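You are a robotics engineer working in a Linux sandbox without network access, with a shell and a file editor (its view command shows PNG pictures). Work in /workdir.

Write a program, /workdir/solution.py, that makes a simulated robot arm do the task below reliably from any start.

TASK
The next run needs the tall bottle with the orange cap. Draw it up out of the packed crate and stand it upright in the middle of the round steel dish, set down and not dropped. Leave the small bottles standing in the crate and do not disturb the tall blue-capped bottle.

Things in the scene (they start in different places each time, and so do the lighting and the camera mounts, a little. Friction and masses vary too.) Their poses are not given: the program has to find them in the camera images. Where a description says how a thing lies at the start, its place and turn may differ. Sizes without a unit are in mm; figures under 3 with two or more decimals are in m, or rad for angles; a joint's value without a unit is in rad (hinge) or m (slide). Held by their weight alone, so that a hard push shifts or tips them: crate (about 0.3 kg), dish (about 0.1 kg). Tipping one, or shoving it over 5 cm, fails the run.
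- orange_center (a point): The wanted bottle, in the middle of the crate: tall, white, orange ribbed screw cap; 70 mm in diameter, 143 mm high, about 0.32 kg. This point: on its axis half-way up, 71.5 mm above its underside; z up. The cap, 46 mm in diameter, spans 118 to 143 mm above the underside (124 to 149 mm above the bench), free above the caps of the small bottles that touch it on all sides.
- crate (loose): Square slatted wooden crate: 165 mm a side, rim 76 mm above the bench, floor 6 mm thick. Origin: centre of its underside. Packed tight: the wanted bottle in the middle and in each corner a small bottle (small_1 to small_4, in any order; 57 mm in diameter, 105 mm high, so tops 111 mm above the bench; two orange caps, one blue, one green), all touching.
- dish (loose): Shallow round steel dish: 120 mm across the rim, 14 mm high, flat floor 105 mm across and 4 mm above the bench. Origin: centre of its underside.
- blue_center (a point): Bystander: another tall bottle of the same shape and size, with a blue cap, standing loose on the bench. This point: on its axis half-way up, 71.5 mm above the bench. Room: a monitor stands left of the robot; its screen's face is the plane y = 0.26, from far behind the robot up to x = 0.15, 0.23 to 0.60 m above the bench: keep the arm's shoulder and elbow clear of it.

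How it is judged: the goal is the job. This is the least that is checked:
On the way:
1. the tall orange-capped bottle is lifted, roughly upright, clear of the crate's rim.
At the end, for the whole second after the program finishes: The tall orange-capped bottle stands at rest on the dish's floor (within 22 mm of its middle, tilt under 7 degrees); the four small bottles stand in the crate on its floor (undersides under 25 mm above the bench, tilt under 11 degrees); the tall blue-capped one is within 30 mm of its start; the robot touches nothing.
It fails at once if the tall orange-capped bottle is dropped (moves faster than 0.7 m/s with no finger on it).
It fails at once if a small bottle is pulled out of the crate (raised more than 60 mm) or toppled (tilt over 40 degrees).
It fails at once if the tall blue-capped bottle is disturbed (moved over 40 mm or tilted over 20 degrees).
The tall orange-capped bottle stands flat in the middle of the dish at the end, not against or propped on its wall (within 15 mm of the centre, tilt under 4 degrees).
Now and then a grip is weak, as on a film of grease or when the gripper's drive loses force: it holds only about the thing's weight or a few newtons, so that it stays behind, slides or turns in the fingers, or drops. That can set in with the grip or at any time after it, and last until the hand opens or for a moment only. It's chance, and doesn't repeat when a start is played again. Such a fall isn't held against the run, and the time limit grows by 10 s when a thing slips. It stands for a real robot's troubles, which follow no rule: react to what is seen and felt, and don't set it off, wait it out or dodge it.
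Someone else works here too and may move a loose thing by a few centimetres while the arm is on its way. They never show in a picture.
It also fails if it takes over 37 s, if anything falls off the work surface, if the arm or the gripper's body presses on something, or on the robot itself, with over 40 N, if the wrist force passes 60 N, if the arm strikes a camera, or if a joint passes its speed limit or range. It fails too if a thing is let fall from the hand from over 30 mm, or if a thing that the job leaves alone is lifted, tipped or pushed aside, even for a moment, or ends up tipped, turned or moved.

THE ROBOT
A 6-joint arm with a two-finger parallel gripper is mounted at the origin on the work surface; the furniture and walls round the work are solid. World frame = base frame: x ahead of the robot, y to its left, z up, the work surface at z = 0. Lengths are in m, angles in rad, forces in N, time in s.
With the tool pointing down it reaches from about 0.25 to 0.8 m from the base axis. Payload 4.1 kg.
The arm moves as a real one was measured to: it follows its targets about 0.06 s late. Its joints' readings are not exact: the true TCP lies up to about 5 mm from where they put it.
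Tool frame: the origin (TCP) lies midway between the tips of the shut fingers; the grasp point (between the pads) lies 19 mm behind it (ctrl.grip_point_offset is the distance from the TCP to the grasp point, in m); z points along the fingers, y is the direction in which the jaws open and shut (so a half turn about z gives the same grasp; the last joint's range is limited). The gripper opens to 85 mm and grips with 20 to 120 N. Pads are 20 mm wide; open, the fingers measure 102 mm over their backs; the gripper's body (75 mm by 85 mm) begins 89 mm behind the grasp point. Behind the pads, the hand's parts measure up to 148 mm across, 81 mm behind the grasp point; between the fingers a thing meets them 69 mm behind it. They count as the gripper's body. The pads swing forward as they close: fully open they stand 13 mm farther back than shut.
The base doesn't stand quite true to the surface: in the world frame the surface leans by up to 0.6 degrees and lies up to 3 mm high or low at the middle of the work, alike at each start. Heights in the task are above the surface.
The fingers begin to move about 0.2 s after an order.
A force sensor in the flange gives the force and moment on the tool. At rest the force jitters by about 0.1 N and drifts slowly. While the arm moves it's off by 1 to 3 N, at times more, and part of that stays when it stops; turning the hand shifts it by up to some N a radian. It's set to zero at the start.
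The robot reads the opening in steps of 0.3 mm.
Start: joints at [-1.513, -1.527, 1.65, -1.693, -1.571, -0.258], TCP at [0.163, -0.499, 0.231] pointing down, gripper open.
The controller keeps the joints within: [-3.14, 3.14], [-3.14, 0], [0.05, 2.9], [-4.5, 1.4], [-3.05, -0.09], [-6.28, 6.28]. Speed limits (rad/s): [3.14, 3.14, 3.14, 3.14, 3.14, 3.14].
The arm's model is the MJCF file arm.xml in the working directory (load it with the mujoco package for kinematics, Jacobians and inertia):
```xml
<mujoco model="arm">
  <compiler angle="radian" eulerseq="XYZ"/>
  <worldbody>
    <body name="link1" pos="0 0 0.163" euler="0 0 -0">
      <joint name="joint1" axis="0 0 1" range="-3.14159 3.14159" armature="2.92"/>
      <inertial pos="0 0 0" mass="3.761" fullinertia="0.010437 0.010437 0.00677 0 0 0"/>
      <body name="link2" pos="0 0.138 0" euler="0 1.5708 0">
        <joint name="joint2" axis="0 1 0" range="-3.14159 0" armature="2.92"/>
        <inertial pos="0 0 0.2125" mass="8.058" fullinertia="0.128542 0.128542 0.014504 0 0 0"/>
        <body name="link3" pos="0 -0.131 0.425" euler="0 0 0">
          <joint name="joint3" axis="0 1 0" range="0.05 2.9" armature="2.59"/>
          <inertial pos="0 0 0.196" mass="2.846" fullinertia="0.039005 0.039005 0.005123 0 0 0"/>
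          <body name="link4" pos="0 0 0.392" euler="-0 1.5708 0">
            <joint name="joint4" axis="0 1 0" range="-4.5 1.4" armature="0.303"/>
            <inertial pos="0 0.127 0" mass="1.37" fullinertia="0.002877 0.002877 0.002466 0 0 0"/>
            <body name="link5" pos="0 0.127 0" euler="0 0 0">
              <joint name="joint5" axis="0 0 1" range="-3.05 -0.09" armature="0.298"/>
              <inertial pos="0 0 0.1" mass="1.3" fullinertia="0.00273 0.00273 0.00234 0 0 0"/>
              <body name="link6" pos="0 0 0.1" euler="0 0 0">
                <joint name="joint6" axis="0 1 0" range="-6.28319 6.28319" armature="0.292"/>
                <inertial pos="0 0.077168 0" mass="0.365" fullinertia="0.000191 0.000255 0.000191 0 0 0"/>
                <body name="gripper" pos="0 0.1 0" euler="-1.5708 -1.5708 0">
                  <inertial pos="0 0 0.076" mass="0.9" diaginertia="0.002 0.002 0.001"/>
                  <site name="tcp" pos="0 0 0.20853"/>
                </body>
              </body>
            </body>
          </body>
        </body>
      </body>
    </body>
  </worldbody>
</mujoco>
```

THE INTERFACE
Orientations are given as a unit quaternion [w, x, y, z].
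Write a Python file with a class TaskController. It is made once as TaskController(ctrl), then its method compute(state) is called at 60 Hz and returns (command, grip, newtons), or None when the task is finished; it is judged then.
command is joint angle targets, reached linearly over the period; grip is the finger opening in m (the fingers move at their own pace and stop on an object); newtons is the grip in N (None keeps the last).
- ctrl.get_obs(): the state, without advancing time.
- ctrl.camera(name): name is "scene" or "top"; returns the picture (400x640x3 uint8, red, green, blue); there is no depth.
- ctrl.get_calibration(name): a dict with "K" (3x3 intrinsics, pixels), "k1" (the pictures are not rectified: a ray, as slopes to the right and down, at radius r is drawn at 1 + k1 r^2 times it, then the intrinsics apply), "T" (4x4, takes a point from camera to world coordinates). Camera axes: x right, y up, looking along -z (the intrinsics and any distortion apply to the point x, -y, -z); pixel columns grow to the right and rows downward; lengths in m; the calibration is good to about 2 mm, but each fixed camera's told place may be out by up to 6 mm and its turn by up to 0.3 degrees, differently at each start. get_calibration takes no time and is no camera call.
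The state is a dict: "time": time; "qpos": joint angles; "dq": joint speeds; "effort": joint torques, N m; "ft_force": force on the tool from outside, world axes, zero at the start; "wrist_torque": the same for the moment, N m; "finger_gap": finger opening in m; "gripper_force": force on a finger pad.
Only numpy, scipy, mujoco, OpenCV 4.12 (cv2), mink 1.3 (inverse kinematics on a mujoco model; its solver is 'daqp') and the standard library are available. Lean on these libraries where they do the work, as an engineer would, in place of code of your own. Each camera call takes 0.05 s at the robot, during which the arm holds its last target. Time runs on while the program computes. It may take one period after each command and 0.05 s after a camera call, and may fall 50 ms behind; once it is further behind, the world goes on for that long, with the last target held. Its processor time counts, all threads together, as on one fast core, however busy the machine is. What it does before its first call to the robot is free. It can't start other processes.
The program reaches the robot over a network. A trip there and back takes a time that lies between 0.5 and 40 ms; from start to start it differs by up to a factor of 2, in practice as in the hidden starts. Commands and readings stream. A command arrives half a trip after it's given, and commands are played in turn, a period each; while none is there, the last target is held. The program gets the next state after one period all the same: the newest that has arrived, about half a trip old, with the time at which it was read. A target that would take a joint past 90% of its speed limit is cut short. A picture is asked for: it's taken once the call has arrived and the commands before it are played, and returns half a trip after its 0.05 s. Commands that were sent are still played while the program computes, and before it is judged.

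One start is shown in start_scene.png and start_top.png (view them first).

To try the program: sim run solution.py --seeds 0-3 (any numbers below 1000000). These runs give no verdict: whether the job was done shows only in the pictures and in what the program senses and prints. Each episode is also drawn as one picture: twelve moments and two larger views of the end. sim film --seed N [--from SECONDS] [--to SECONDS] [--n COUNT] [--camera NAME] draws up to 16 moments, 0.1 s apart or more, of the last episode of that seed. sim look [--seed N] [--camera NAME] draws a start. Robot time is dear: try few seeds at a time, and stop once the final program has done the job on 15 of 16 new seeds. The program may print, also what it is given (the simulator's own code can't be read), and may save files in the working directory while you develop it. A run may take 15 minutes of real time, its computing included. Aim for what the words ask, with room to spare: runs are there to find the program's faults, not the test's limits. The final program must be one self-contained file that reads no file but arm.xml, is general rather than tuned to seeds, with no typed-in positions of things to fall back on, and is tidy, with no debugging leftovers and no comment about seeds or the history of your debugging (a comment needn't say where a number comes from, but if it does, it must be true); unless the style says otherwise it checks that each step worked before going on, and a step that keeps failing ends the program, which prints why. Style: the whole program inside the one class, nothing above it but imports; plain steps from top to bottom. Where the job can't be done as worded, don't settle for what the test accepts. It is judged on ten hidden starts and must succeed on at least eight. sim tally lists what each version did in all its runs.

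View /workdir/start_scene.png

View /workdir/start_top.png

```bash
cd /workdir; ls -la; cat arm.xml | head -5; sim --help; sim run --help; sim look --help; sim film --help; nproc; python -V
```

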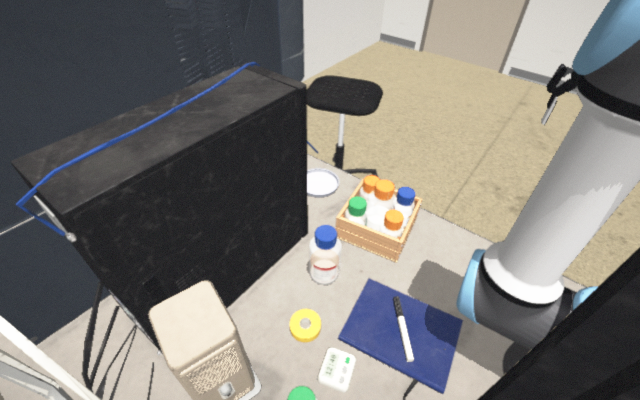

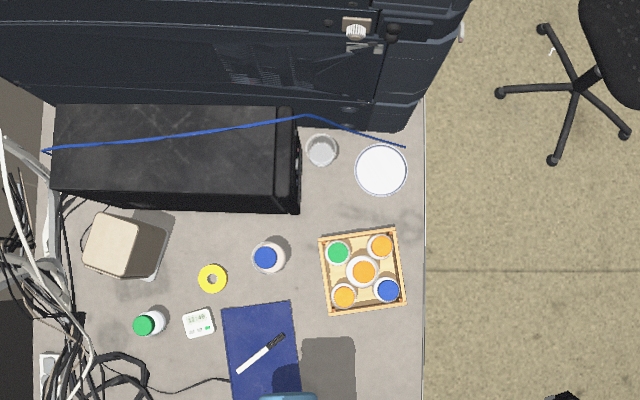

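```text
total 844
drwxr-xr-x  3 agent agent   4096 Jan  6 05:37 .
drwxr-xr-x 23 root  root    4096 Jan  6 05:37 ..
-rw-r--r--  1 agent agent   1909 Jan  1  1970 arm.xml
drwxr-xr-x  2 agent agent   4096 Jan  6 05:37 pics
-rw-r--r--  1 agent agent 401873 Jan  1  1970 start_scene.png
-rw-r--r--  1 agent agent 442226 Jan  1  1970 start_top.png
<mujoco model="arm">
  <compiler angle="radian" eulerseq="XYZ"/>
  <worldbody>
    <body name="link1" pos="0 0 0.163" euler="0 0 -0">
      <joint name="joint1" axis="0 0 1" range="-3.14159 3.14159" armature="2.92"/>
usage: sim [-h] {run,look,film,tally} ...

positional arguments:
  {run,look,film,tally}

options:
  -h, --help            show this help message and exit
usage: sim run [-h] [--seeds SEEDS] [--film] program

positional arguments:
  program

options:
  -h, --help     show this help message and exit
  --seeds SEEDS
  --film
usage: sim look [-h] [--seed SEED] [--camera CAMERA]

options:
  -h, --help       show this help message and exit
  --seed SEED
  --camera CAMERA
usage: sim film [-h] [--seed SEED] [--from START] [--to STOP] [--n N]
                [--camera CAMERA]

options:
  -h, --help       show this help message and exit
  --seed SEED
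  --from START
  --to STOP
  --n N
  --camera CAMERA
4
Python 3.13.15
```

```bash
cd /workdir; for s in 0 1 2 3 4 5 6 7; do sim look --seed $s; done; ls pics; sim tally
```

```bash
cd /workdir; mkdir -p data; cat > probe.py <<'E'
import numpy as np, cv2, pickle, time, os
class TaskController:
    def __init__(s, ctrl):
        s.c=ctrl
        print([a for a in dir(ctrl) if not a.startswith('_')], ctrl.grip_point_offset)
    def compute(s, st):
        np.set_printoptions(precision=4,suppress=True)
        print(st)
        d={n:(s.c.camera(n),s.c.camera(n),s.c.get_calibration(n)) for n in('scene','top')}
        for n in d: print(n,d[n][2])
        pickle.dump(d,open('/workdir/data/p%d.pkl'%time.time_ns(),'wb'))
        return None
E
sim run probe.py --seeds 0-1; ls data
```

```text
picture: /workdir/pics/look_1.png
picture: /workdir/pics/look_2.png
picture: /workdir/pics/look_3.png
picture: /workdir/pics/look_4.png
picture: /workdir/pics/look_5.png
picture: /workdir/pics/look_6.png
picture: /workdir/pics/look_7.png
picture: /workdir/pics/look_8.png
look_1.png
look_2.png
look_3.png
look_4.png
look_5.png
look_6.png
look_7.png
look_8.png
no runs yet
```

```text
seed 0: ran (1.62 s)
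  peaks (forces smoothed over 0.04 s; joint_speed as a share of its limit): {'wrist_N': 0.02, 'joint_speed': 0.0}
  printed:
    ['IKError', 'camera', 'get_calibration', 'get_obs', 'grip_point_offset'] 0.0188
    {'time': 0.0, 'qpos': array([-1.5131, -1.5271,  1.6496, -1.6932, -1.5708, -0.2581]), 'dq': array([ 0.0005, -0.0006, -0.0017,  0.0002, -0.0023,  0.    ]), 'effort': array([  0.0798, -24.7534, -22.9613,  -2.5207,   0.0097,   0.0037]), 'ft_force': array([0., 0., 0.]), 'wrist_torque': array([-0.    , -0.0007,  0.0004]), 'gripper_force': 0.0, 'finger_gap': 0.085273}
    scene {'K': array([[341.518 ,   0.    , 321.94  ],
           [  0.    , 341.518 , 198.2781],
           [  0.    ,   0.    ,   1.    ]]), 'k1': -0.02116637304962034, 'T': array([[-0.8567,  0.3639, -0.3655,  0.2258],
           [-0.5156, -0.6246,  0.5866,  0.4291],
           [-0.0148,  0.691 ,  0.7227,  0.6779],
           [ 0.    ,  0.    ,  0.    ,  1.    ]])}
    top {'K': array([[641.0766,   0.    , 321.9944],
           [  0.    , 641.0766, 210.8496],
           [  0.    ,   0.    ,   1.    ]]), 'k1': -0.2126807291476562, 'T': array([[ 0.0027,  0.9983, -0.0574,  0.4878],
           [-1.    ,  0.0025, -0.0036, -0.0343],
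           [-0.0034,  0.0574,  0.9983,  1.3896],
           [ 0.    ,  0.    ,  0.    ,  1.    ]])}
seed 1: ran (1.62 s)
  peaks (forces smoothed over 0.04 s; joint_speed as a share of its limit): {'wrist_N': 0.02, 'joint_speed': 0.0}
  printed:
    ['IKError', 'camera', 'get_calibration', 'get_obs', 'grip_point_offset'] 0.0188
    {'time': 0.0, 'qpos': array([-1.5131, -1.5271,  1.6496, -1.6932, -1.5708, -0.2581]), 'dq': array([-0.0006,  0.0002, -0.0015,  0.0008,  0.0007,  0.0014]), 'effort': array([  0.0818, -24.7655, -22.9567,  -2.5193,   0.02  ,   0.0086]), 'ft_force': array([0., 0., 0.]), 'wrist_torque': array([0.0076, 0.0051, 0.0029]), 'gripper_force': 0.0, 'finger_gap': 0.085273}
    scene {'K': array([[341.518 ,   0.    , 321.94  ],
           [  0.    , 341.518 , 198.2781],
           [  0.    ,   0.    ,   1.    ]]), 'k1': -0.02116637304962034, 'T': array([[-0.8216,  0.4121, -0.3939,  0.242 ],
           [-0.5701, -0.5959,  0.5655,  0.4475],
           [-0.0017,  0.6892,  0.7246,  0.6805],
           [ 0.    ,  0.    ,  0.    ,  1.    ]])}
    top {'K': array([[641.0766,   0.    , 321.9944],
           [  0.    , 641.0766, 210.8496],
           [  0.    ,   0.    ,   1.    ]]), 'k1': -0.2126807291476562, 'T': array([[-0.0193,  0.9993, -0.0328,  0.4875],
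           [-0.9998, -0.0192,  0.0016, -0.045 ],
           [ 0.001 ,  0.0328,  0.9995,  1.3851],
           [ 0.    ,  0.    ,  0.    ,  1.    ]])}
2 run
p1799214143744011147.pkl
p1799214143799099604.pkl
```

```bash
cd /workdir; python -c "
import cv2,numpy as np
I=[cv2.imread(f'pics/look_{i}.png') for i in range(1,9)]
print(I[0].shape)
cv2.imwrite('a.png',np.vstack(I[:4]));cv2.imwrite('b.png',np.vstack(I[4:]))"
```

View /workdir/a.png

View /workdir/b.png

```text
(400, 640, 3)
```

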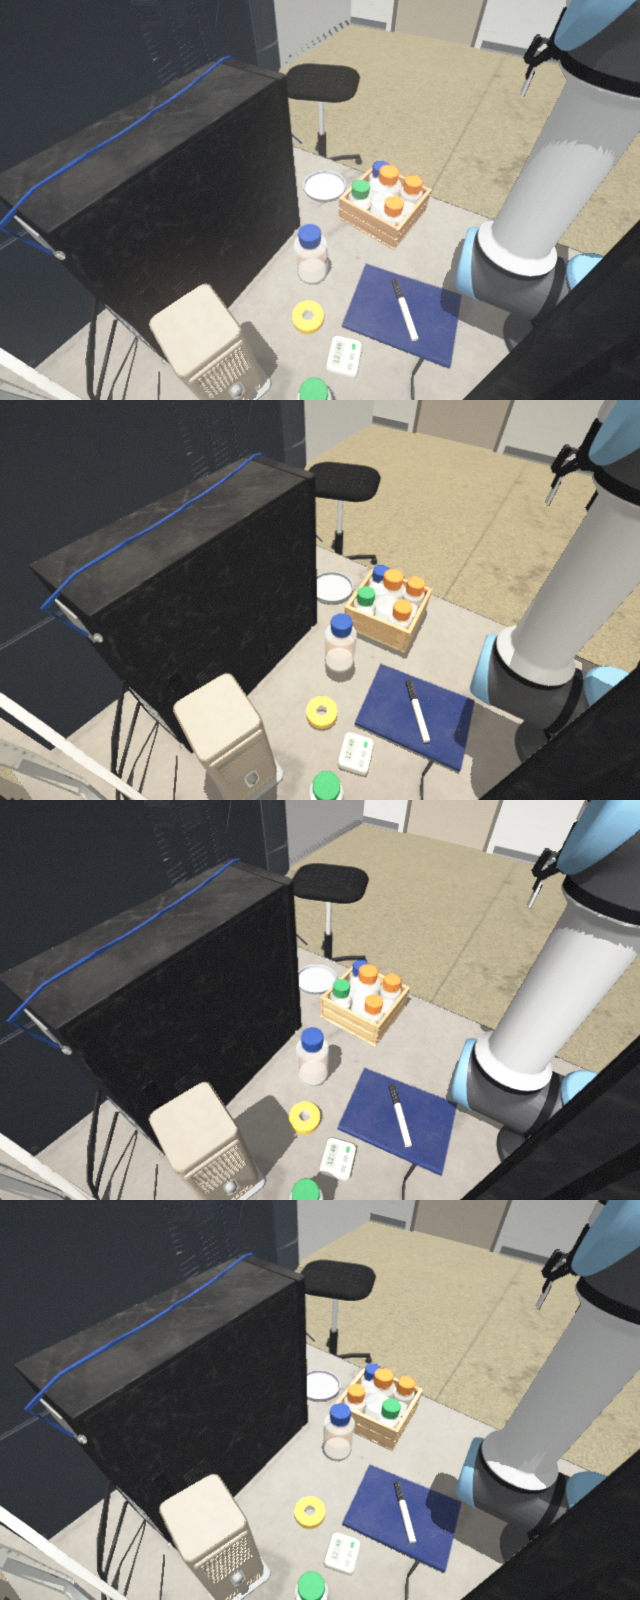

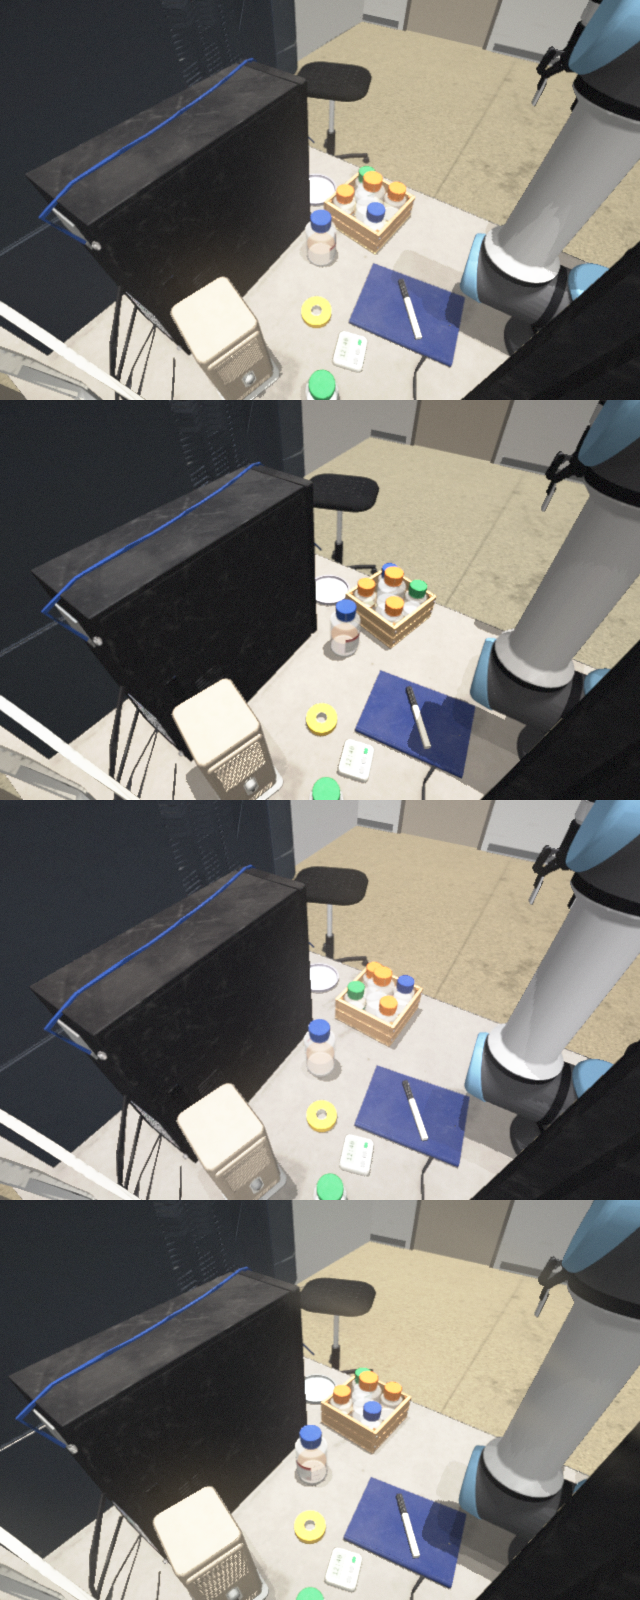

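```bash
cd /workdir; for s in $(seq 0 23); do sim look --seed $s --camera top >/dev/null; done; python -c "
import cv2,numpy as np
I=[cv2.imread(f'pics/look_{i}.png')[80:380,200:480] for i in range(9,33)]
cv2.imwrite('a.png',np.vstack([np.hstack(I[k:k+6]) for k in range(0,24,6)]))
import pickle,glob
o=[]
for f in sorted(glob.glob('data/p*')):
  d=pickle.load(open(f,'rb'))
  o.append(np.hstack([cv2.resize(d['top'][0][120:340,260:460,::-1],None,fx=3,fy=3,interpolation=cv2.INTER_CUBIC),cv2.resize(d['scene'][0][145:255,290:450,::-1],None,fx=6,fy=6,interpolation=cv2.INTER_CUBIC)]))
cv2.imwrite('b.png',np.vstack(o))
"
```

View /workdir/a.png

View /workdir/b.png

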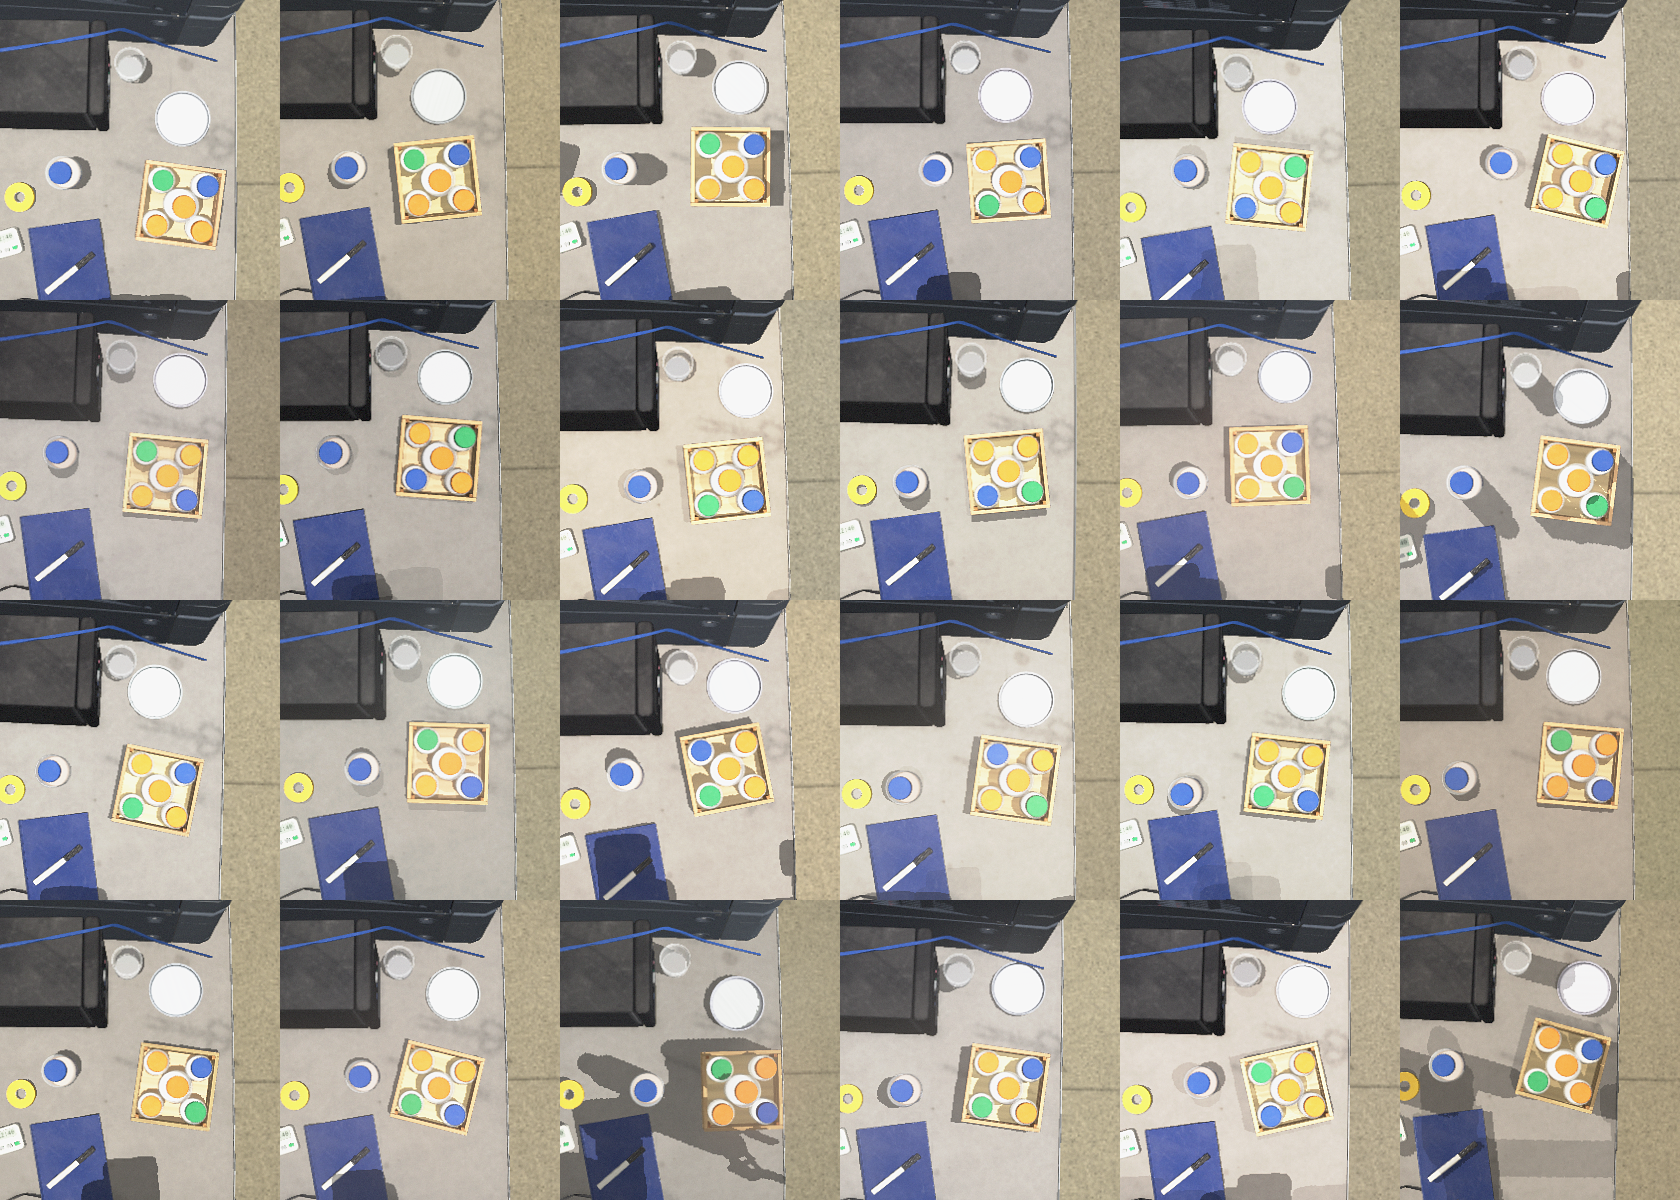

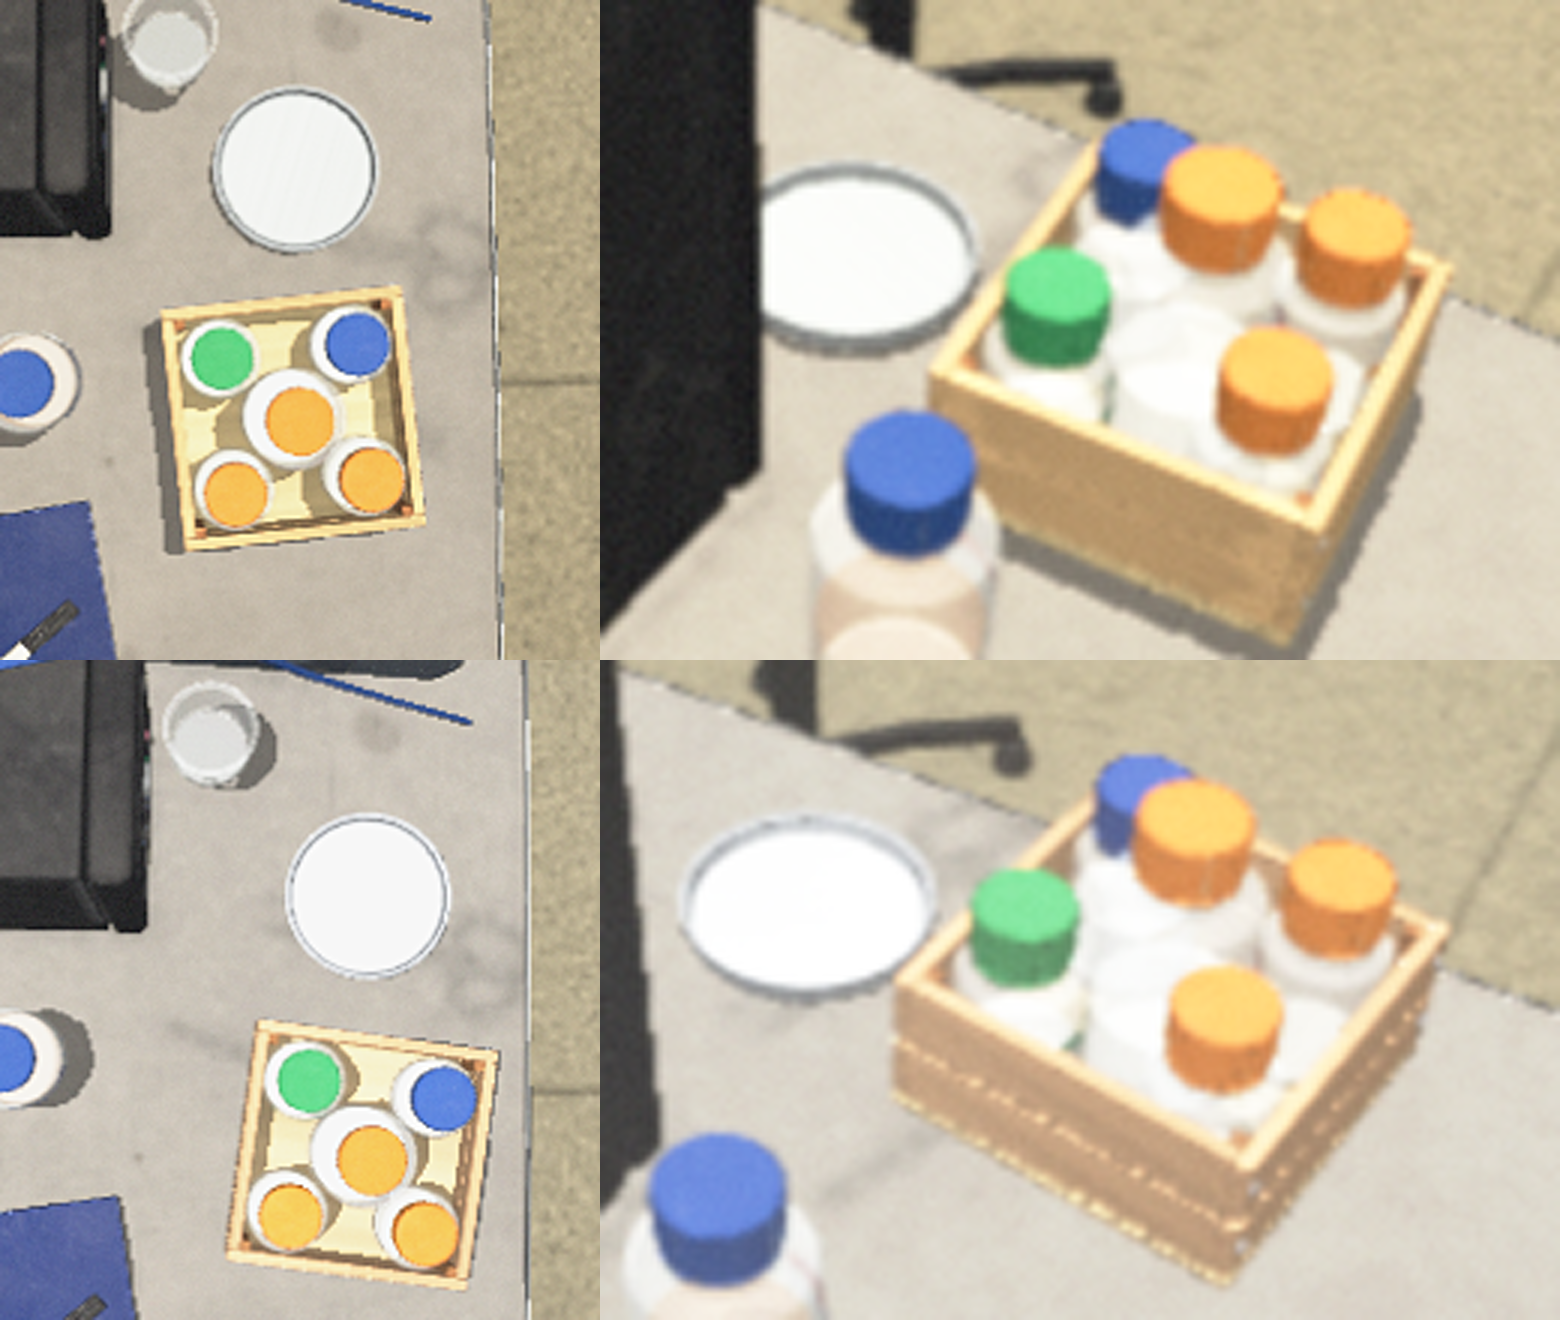

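```bash
cd /workdir; cat > geo.py <<'E'
import numpy as np,cv2,pickle,glob
def proj(c,P):
    T=c['T'];p=(P-T[:3,3])@T[:3,:3]*[1,-1,-1];u=p[...,:2]/p[...,2:]
    u=u*(1+c['k1']*(u**2).sum(-1,keepdims=True));K=c['K']
    return u*[K[0,0],K[1,1]]+K[:2,2]
def back(c,uv,z):
    u=cv2.undistortPoints(np.float64([[uv]]),c['K'],np.array([c['k1'],0,0,0]))[0,0]
    d=c['T'][:3,:3]@[u[0],-u[1],-1];o=c['T'][:3,3];return o+d*(z-o[2])/d[2]
if __name__=='__main__':
  o=[]
  d=pickle.load(open(sorted(glob.glob('data/p*'))[0],'rb'))
  for n in('top','scene'):
    im=cv2.resize(d[n][0][...,::-1],None,fx=2,fy=2);c=d[n][2]
    for x in np.arange(.2,.91,.1):
      for y in np.arange(-.3,.31,.1):
        p=(proj(c,np.array([x,y,0]))*2+.5).astype(int);cv2.circle(im,p,2,(0,0,255),-1);cv2.putText(im,'%.1f,%.1f'%(x,y),p,0,.4,(0,0,255))
    o.append(im)
  cv2.imwrite('a.png',np.vstack(o))
E
python geo.py
```

View /workdir/a.png

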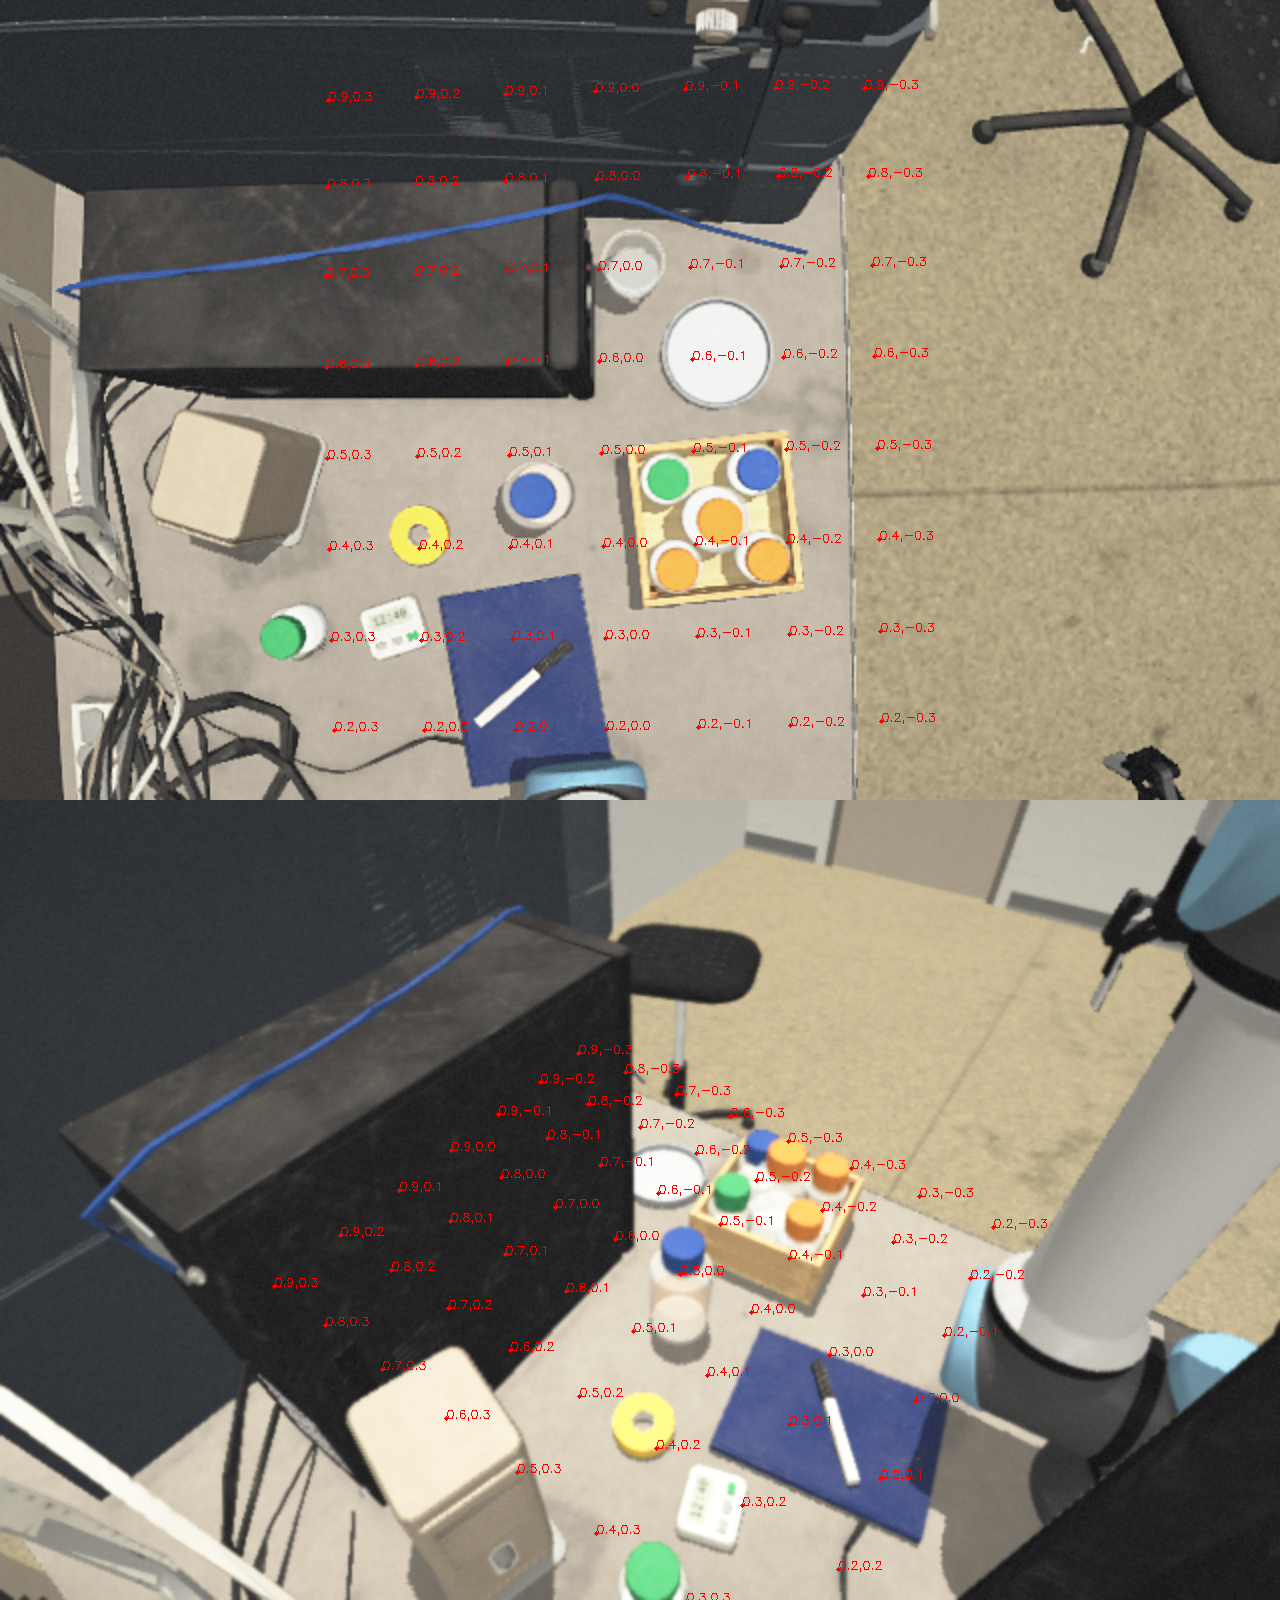

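```bash
cd /workdir; for s in $(seq 24 71); do sim look --seed $s --camera top >/dev/null; done
cat > vis.py <<'E'
import numpy as np,cv2,pickle,glob,time
from geo import proj
C=.002
def plan(pic,c,centre,half,z,cell=C):
    a=np.arange(-round(half/cell),round(half/cell)+1)*cell
    G=np.stack(np.meshgrid(centre[0]+a,centre[1]+a,[z],indexing='ij'),-1)[:,:,0]
    return cv2.remap(pic,proj(c,G).astype('f4'),None,cv2.INTER_LINEAR).astype('f4'),G[...,:2]
def polar(n,cell=C):
    a=np.arange(-n,n+1)*cell;x,y=np.meshgrid(a,a,indexing='ij');return x,y,np.hypot(x,y)+1e-9
def circ(f,r,soft,signed=True):
    gx=cv2.Sobel(f,-1,0,1)/8;gy=cv2.Sobel(f,-1,1,0)/8;m=np.sqrt(gx**2+gy**2+soft**2);gx/=m;gy/=m
    x,y,d=polar(int(r/C)+4);w=np.exp(-.5*((d-r)/.0015)**2);w/=w.sum();x/=d;y/=d
    F=lambda a,k:cv2.filter2D(a,-1,k*w,borderType=cv2.BORDER_CONSTANT)
    if signed: return -F(gx,x)-F(gy,y)
    return F(gx*gx-gy*gy,x*x-y*y)+F(2*gx*gy,2*x*y)
def peak(s,G):
    i,j=np.unravel_index(s[1:-1,1:-1].argmax(),s[1:-1,1:-1].shape);w=s[i:i+3,j:j+3];top=w.max();w=w-w.min()
    return (G[i:i+3,j:j+3]*w[...,None]).sum((0,1))/w.sum(),top
def dish(pic,c,ce=(.5,0),half=.35):
    v,G=plan(pic,c,ce,half,.004);a=circ(v.min(2),.0525,6)
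    v,G=plan(pic,c,ce,half,.014);b=circ(v.min(2),.060,4,False)
    return peak(a,G),peak(b,G),peak((a+b)/2,G)
def chroma(v): return v.max(2)-v.min(2)
def cap(pic,c,ce=(.5,0),half=.35):
    v,G=plan(pic,c,ce,half,.149);a=circ(np.maximum(v[...,0]-v[...,2],0),.023,20)
    v,G=plan(pic,c,ce,half,.111);b=cv2.dilate(circ(chroma(v),.0215,20),np.ones((5,5)))
    out=[]
    for k in range(5):
        p,s=peak(a,G);a[np.linalg.norm(G-p,axis=2)<.03]=0
        an=np.radians(np.arange(0,360,2));q=p+.0635*np.c_[np.cos(an),np.sin(an)]
        ij=np.clip(np.round((q-G[0,0])/C).astype(int),0,len(G)-1);r=b[ij[:,0],ij[:,1]].reshape(4,-1).mean(0)
        out.append((r.max()+s,p,s,r.max()))
    return sorted(out,key=lambda o:-o[0])
if __name__=='__main__':
  np.set_printoptions(precision=1,suppress=True);cv2.setNumThreads(1)
  c=pickle.load(open(sorted(glob.glob('data/p*'))[0],'rb'))['top'][2];T=[]
  for i in range(9,81):
    pic=cv2.imread(f'pics/look_{i}.png')[...,::-1].copy();t=time.time()
    a,b,d=dish(pic,c);k=cap(pic,c)
    print(i-9,'%.2f %.2f %.2f'%(a[1],b[1],d[1]),(a[0]-b[0])*1e3,'cap %.2f %.2f | %.2f %.2f'%(k[0][2],k[0][3],k[1][2],k[1][3]),'%.2f'%(time.time()-t))
    v=plan(pic,c,d[0],.07,.014,.001)[0];cv2.circle(v,(70,70),64,(255,0,0))
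    w=plan(pic,c,k[0][1],.07,.149,.001)[0];cv2.circle(w,(70,70),26,(255,0,0))
    T.append(np.hstack([v,w])[...,::-1])
  cv2.imwrite('a.png',np.vstack([np.hstack(T[k:k+6]) for k in range(0,72,6)]).astype('u1'))
E
python vis.py
python -c "
import mujoco,numpy as np
m=mujoco.MjModel.from_xml_path('arm.xml');d=mujoco.MjData(m);d.qpos[:]=[-1.513, -1.527, 1.65, -1.693, -1.571, -0.258];mujoco.mj_forward(m,d);print(d.site_xpos,d.site_xmat.reshape(3,3))"
```

View /workdir/a.png

```text
0 0.75 0.74 0.73 [-0.1 -1.1] cap 0.85 0.77 | 0.58 0.16 0.16
1 0.87 0.74 0.80 [ 0.2 -0.7] cap 0.84 0.73 | 0.49 0.21 0.14
2 0.73 0.74 0.72 [-0.  -1.2] cap 0.78 0.70 | 0.32 0.32 0.14
3 0.81 0.70 0.76 [ 0.2 -0.3] cap 0.77 0.71 | 0.40 0.17 0.14
4 0.75 0.60 0.67 [ 0.1 -0.3] cap 0.83 0.78 | 0.45 0.25 0.13
5 0.74 0.62 0.68 [-0.2 -0.2] cap 0.80 0.74 | 0.35 0.24 0.13
6 0.82 0.71 0.76 [ 0.2 -0.3] cap 0.79 0.70 | 0.29 0.31 0.13
7 0.89 0.63 0.76 [ 0.5 -0.3] cap 0.85 0.77 | 0.48 0.22 0.13
8 0.68 0.74 0.71 [ 0.  -0.2] cap 0.80 0.74 | 0.39 0.21 0.13
9 0.77 0.74 0.74 [ 3.  -0.8] cap 0.78 0.72 | 0.35 0.23 0.13
10 0.81 0.65 0.73 [-0.6  0.2] cap 0.67 0.61 | 0.25 0.26 0.13
11 0.70 0.81 0.75 [-2.  -1.4] cap 0.83 0.76 | 0.28 0.30 0.13
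12 0.62 0.74 0.68 [-0.5  0.9] cap 0.75 0.71 | 0.30 0.25 0.12
13 0.73 0.78 0.76 [0.1 0. ] cap 0.82 0.72 | 0.41 0.21 0.13
14 0.74 0.74 0.74 [0.2 0.1] cap 0.83 0.74 | 0.47 0.23 0.14
15 0.63 0.74 0.68 [-0.  -1.6] cap 0.80 0.75 | 0.51 0.23 0.13
16 0.72 0.71 0.72 [ 1.3 -0.9] cap 0.78 0.74 | 0.35 0.22 0.12
17 0.83 0.73 0.78 [-0.  -0.4] cap 0.85 0.69 | 0.48 0.20 0.13
18 0.76 0.71 0.73 [-0.1 -0.3] cap 0.74 0.71 | 0.32 0.27 0.13
19 0.79 0.68 0.73 [-0.1 -0. ] cap 0.73 0.67 | 0.26 0.33 0.13
20 0.87 0.82 0.75 [1.5 4.6] cap 0.83 0.65 | 0.42 0.25 0.13
21 0.85 0.69 0.75 [ 0.5 -2.8] cap 0.80 0.71 | 0.36 0.21 0.13
22 0.66 0.70 0.68 [-0.3 -0.6] cap 0.78 0.71 | 0.42 0.21 0.13
23 0.69 0.73 0.71 [-0.1 -1. ] cap 0.80 0.69 | 0.32 0.33 0.13
24 0.74 0.74 0.73 [ 3.9 -2.5] cap 0.83 0.73 | 0.51 0.17 0.13
25 0.79 0.73 0.69 [-6.1  0.6] cap 0.74 0.68 | 0.33 0.25 0.12
26 0.77 0.69 0.72 [-0.1 -1.2] cap 0.77 0.70 | 0.26 0.26 0.13
27 0.82 0.72 0.77 [ 0.9 -1.5] cap 0.81 0.70 | 0.35 0.26 0.13
28 0.68 0.80 0.73 [-1.1  0.2] cap 0.86 0.78 | 0.52 0.20 0.14
29 0.75 0.78 0.76 [0. 0.] cap 0.81 0.71 | 0.41 0.22 0.14
30 0.80 0.80 0.79 [-0.9  3.1] cap 0.80 0.73 | 0.33 0.25 0.14
31 0.65 0.77 0.70 [ 1.6 -1.6] cap 0.81 0.75 | 0.38 0.24 0.13
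32 0.79 0.58 0.68 [ 0.7 -1.7] cap 0.80 0.76 | 0.38 0.23 0.13
33 0.80 0.71 0.73 [ 3.1 -2.2] cap 0.79 0.75 | 0.30 0.30 0.14
34 0.78 0.76 0.77 [-0.3 -0.4] cap 0.81 0.68 | 0.40 0.21 0.14
35 0.84 0.63 0.72 [ 0.5 -1.3] cap 0.80 0.72 | 0.41 0.19 0.15
36 0.77 0.71 0.74 [-0.3 -0.3] cap 0.82 0.71 | 0.46 0.21 0.14
37 0.84 0.58 0.71 [ 0.3 -0.8] cap 0.84 0.74 | 0.41 0.25 0.14
38 0.79 0.67 0.73 [ 0.1 -1. ] cap 0.84 0.76 | 0.58 0.22 0.14
39 0.69 0.72 0.71 [ 0.4 -0.6] cap 0.75 0.72 | 0.29 0.29 0.15
40 0.77 0.64 0.69 [-1.  -2.4] cap 0.80 0.76 | 0.43 0.21 0.13
41 0.79 0.67 0.72 [-1.4 -0.1] cap 0.81 0.70 | 0.44 0.21 0.14
42 0.78 0.72 0.75 [-1.5 -0.2] cap 0.80 0.71 | 0.41 0.24 0.14
43 0.85 0.66 0.75 [-0.1 -0. ] cap 0.80 0.72 | 0.45 0.21 0.14
44 0.76 0.79 0.76 [-1.6  0.4] cap 0.82 0.72 | 0.46 0.15 0.13
45 0.89 0.73 0.78 [8.  5.6] cap 0.83 0.73 | 0.34 0.32 0.14
46 0.82 0.76 0.79 [ 0.2 -0.3] cap 0.86 0.75 | 0.52 0.21 0.13
47 0.74 0.72 0.73 [ 0.5 -1.4] cap 0.86 0.78 | 0.44 0.23 0.13
48 0.74 0.75 0.74 [-0.5  0.1] cap 0.81 0.69 | 0.34 0.25 0.13
49 0.86 0.63 0.74 [-0.2 -0.1] cap 0.81 0.72 | 0.38 0.24 0.13
50 0.72 0.72 0.71 [-0.1 -1.2] cap 0.77 0.72 | 0.30 0.31 0.13
51 0.79 0.69 0.73 [ 0.9 -0.5] cap 0.85 0.75 | 0.46 0.21 0.13
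52 0.62 0.83 0.71 [-0.6 -8.8] cap 0.74 0.70 | 0.36 0.19 0.13
53 0.83 0.75 0.79 [-0.8 -0.1] cap 0.82 0.72 | 0.49 0.19 0.14
54 0.71 0.63 0.66 [-1.6  0.1] cap 0.74 0.64 | 0.31 0.26 0.14
55 0.84 0.74 0.79 [0.  0.1] cap 0.85 0.75 | 0.47 0.21 0.14
56 0.77 0.75 0.75 [-2.  1.] cap 0.79 0.71 | 0.42 0.20 0.15
57 0.84 0.70 0.77 [ 0.  -0.1] cap 0.82 0.77 | 0.55 0.19 0.13
58 0.84 0.72 0.78 [-0.1  0.2] cap 0.77 0.65 | 0.31 0.31 0.14
59 0.74 0.64 0.69 [-0.3  0.2] cap 0.82 0.72 | 0.47 0.26 0.15
60 0.87 0.77 0.80 [4.1 5.2] cap 0.85 0.77 | 0.35 0.22 0.15
61 0.64 0.69 0.65 [ 0.1 -1.5] cap 0.85 0.80 | 0.50 0.19 0.14
62 0.73 0.72 0.71 [ 0.3 -0.8] cap 0.82 0.75 | 0.48 0.21 0.14
63 0.87 0.68 0.76 [ 1.4 -2.9] cap 0.82 0.67 | 0.30 0.33 0.14
64 0.73 0.61 0.67 [-0.6 -0.6] cap 0.84 0.75 | 0.49 0.22 0.15
65 0.82 0.76 0.78 [-0.2  1.9] cap 0.79 0.73 | 0.31 0.33 0.14
66 0.70 0.58 0.64 [ 0.2 -1.3] cap 0.79 0.70 | 0.33 0.30 0.15
67 0.76 0.78 0.76 [-1.4 -0.3] cap 0.77 0.69 | 0.33 0.21 0.15
68 0.74 0.77 0.72 [-3.7  0.2] cap 0.76 0.67 | 0.38 0.19 0.14
69 0.85 0.58 0.71 [ 0.1 -0.1] cap 0.75 0.67 | 0.31 0.32 0.15
70 0.71 0.68 0.67 [ 1.1 -1. ] cap 0.82 0.71 | 0.28 0.30 0.14
71 0.78 0.72 0.74 [-0.6  0.9] cap 0.75 0.55 | 0.28 0.29 0.14
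[[ 0.16302229 -0.49881558  0.23088619]] [[ 3.10576983e-01 -9.50548196e-01 -2.53248178e-04]
 [-9.50547868e-01 -3.10577087e-01  7.89425351e-04]
 [-8.29039924e-04 -4.45282840e-06 -9.99999656e-01]]
```

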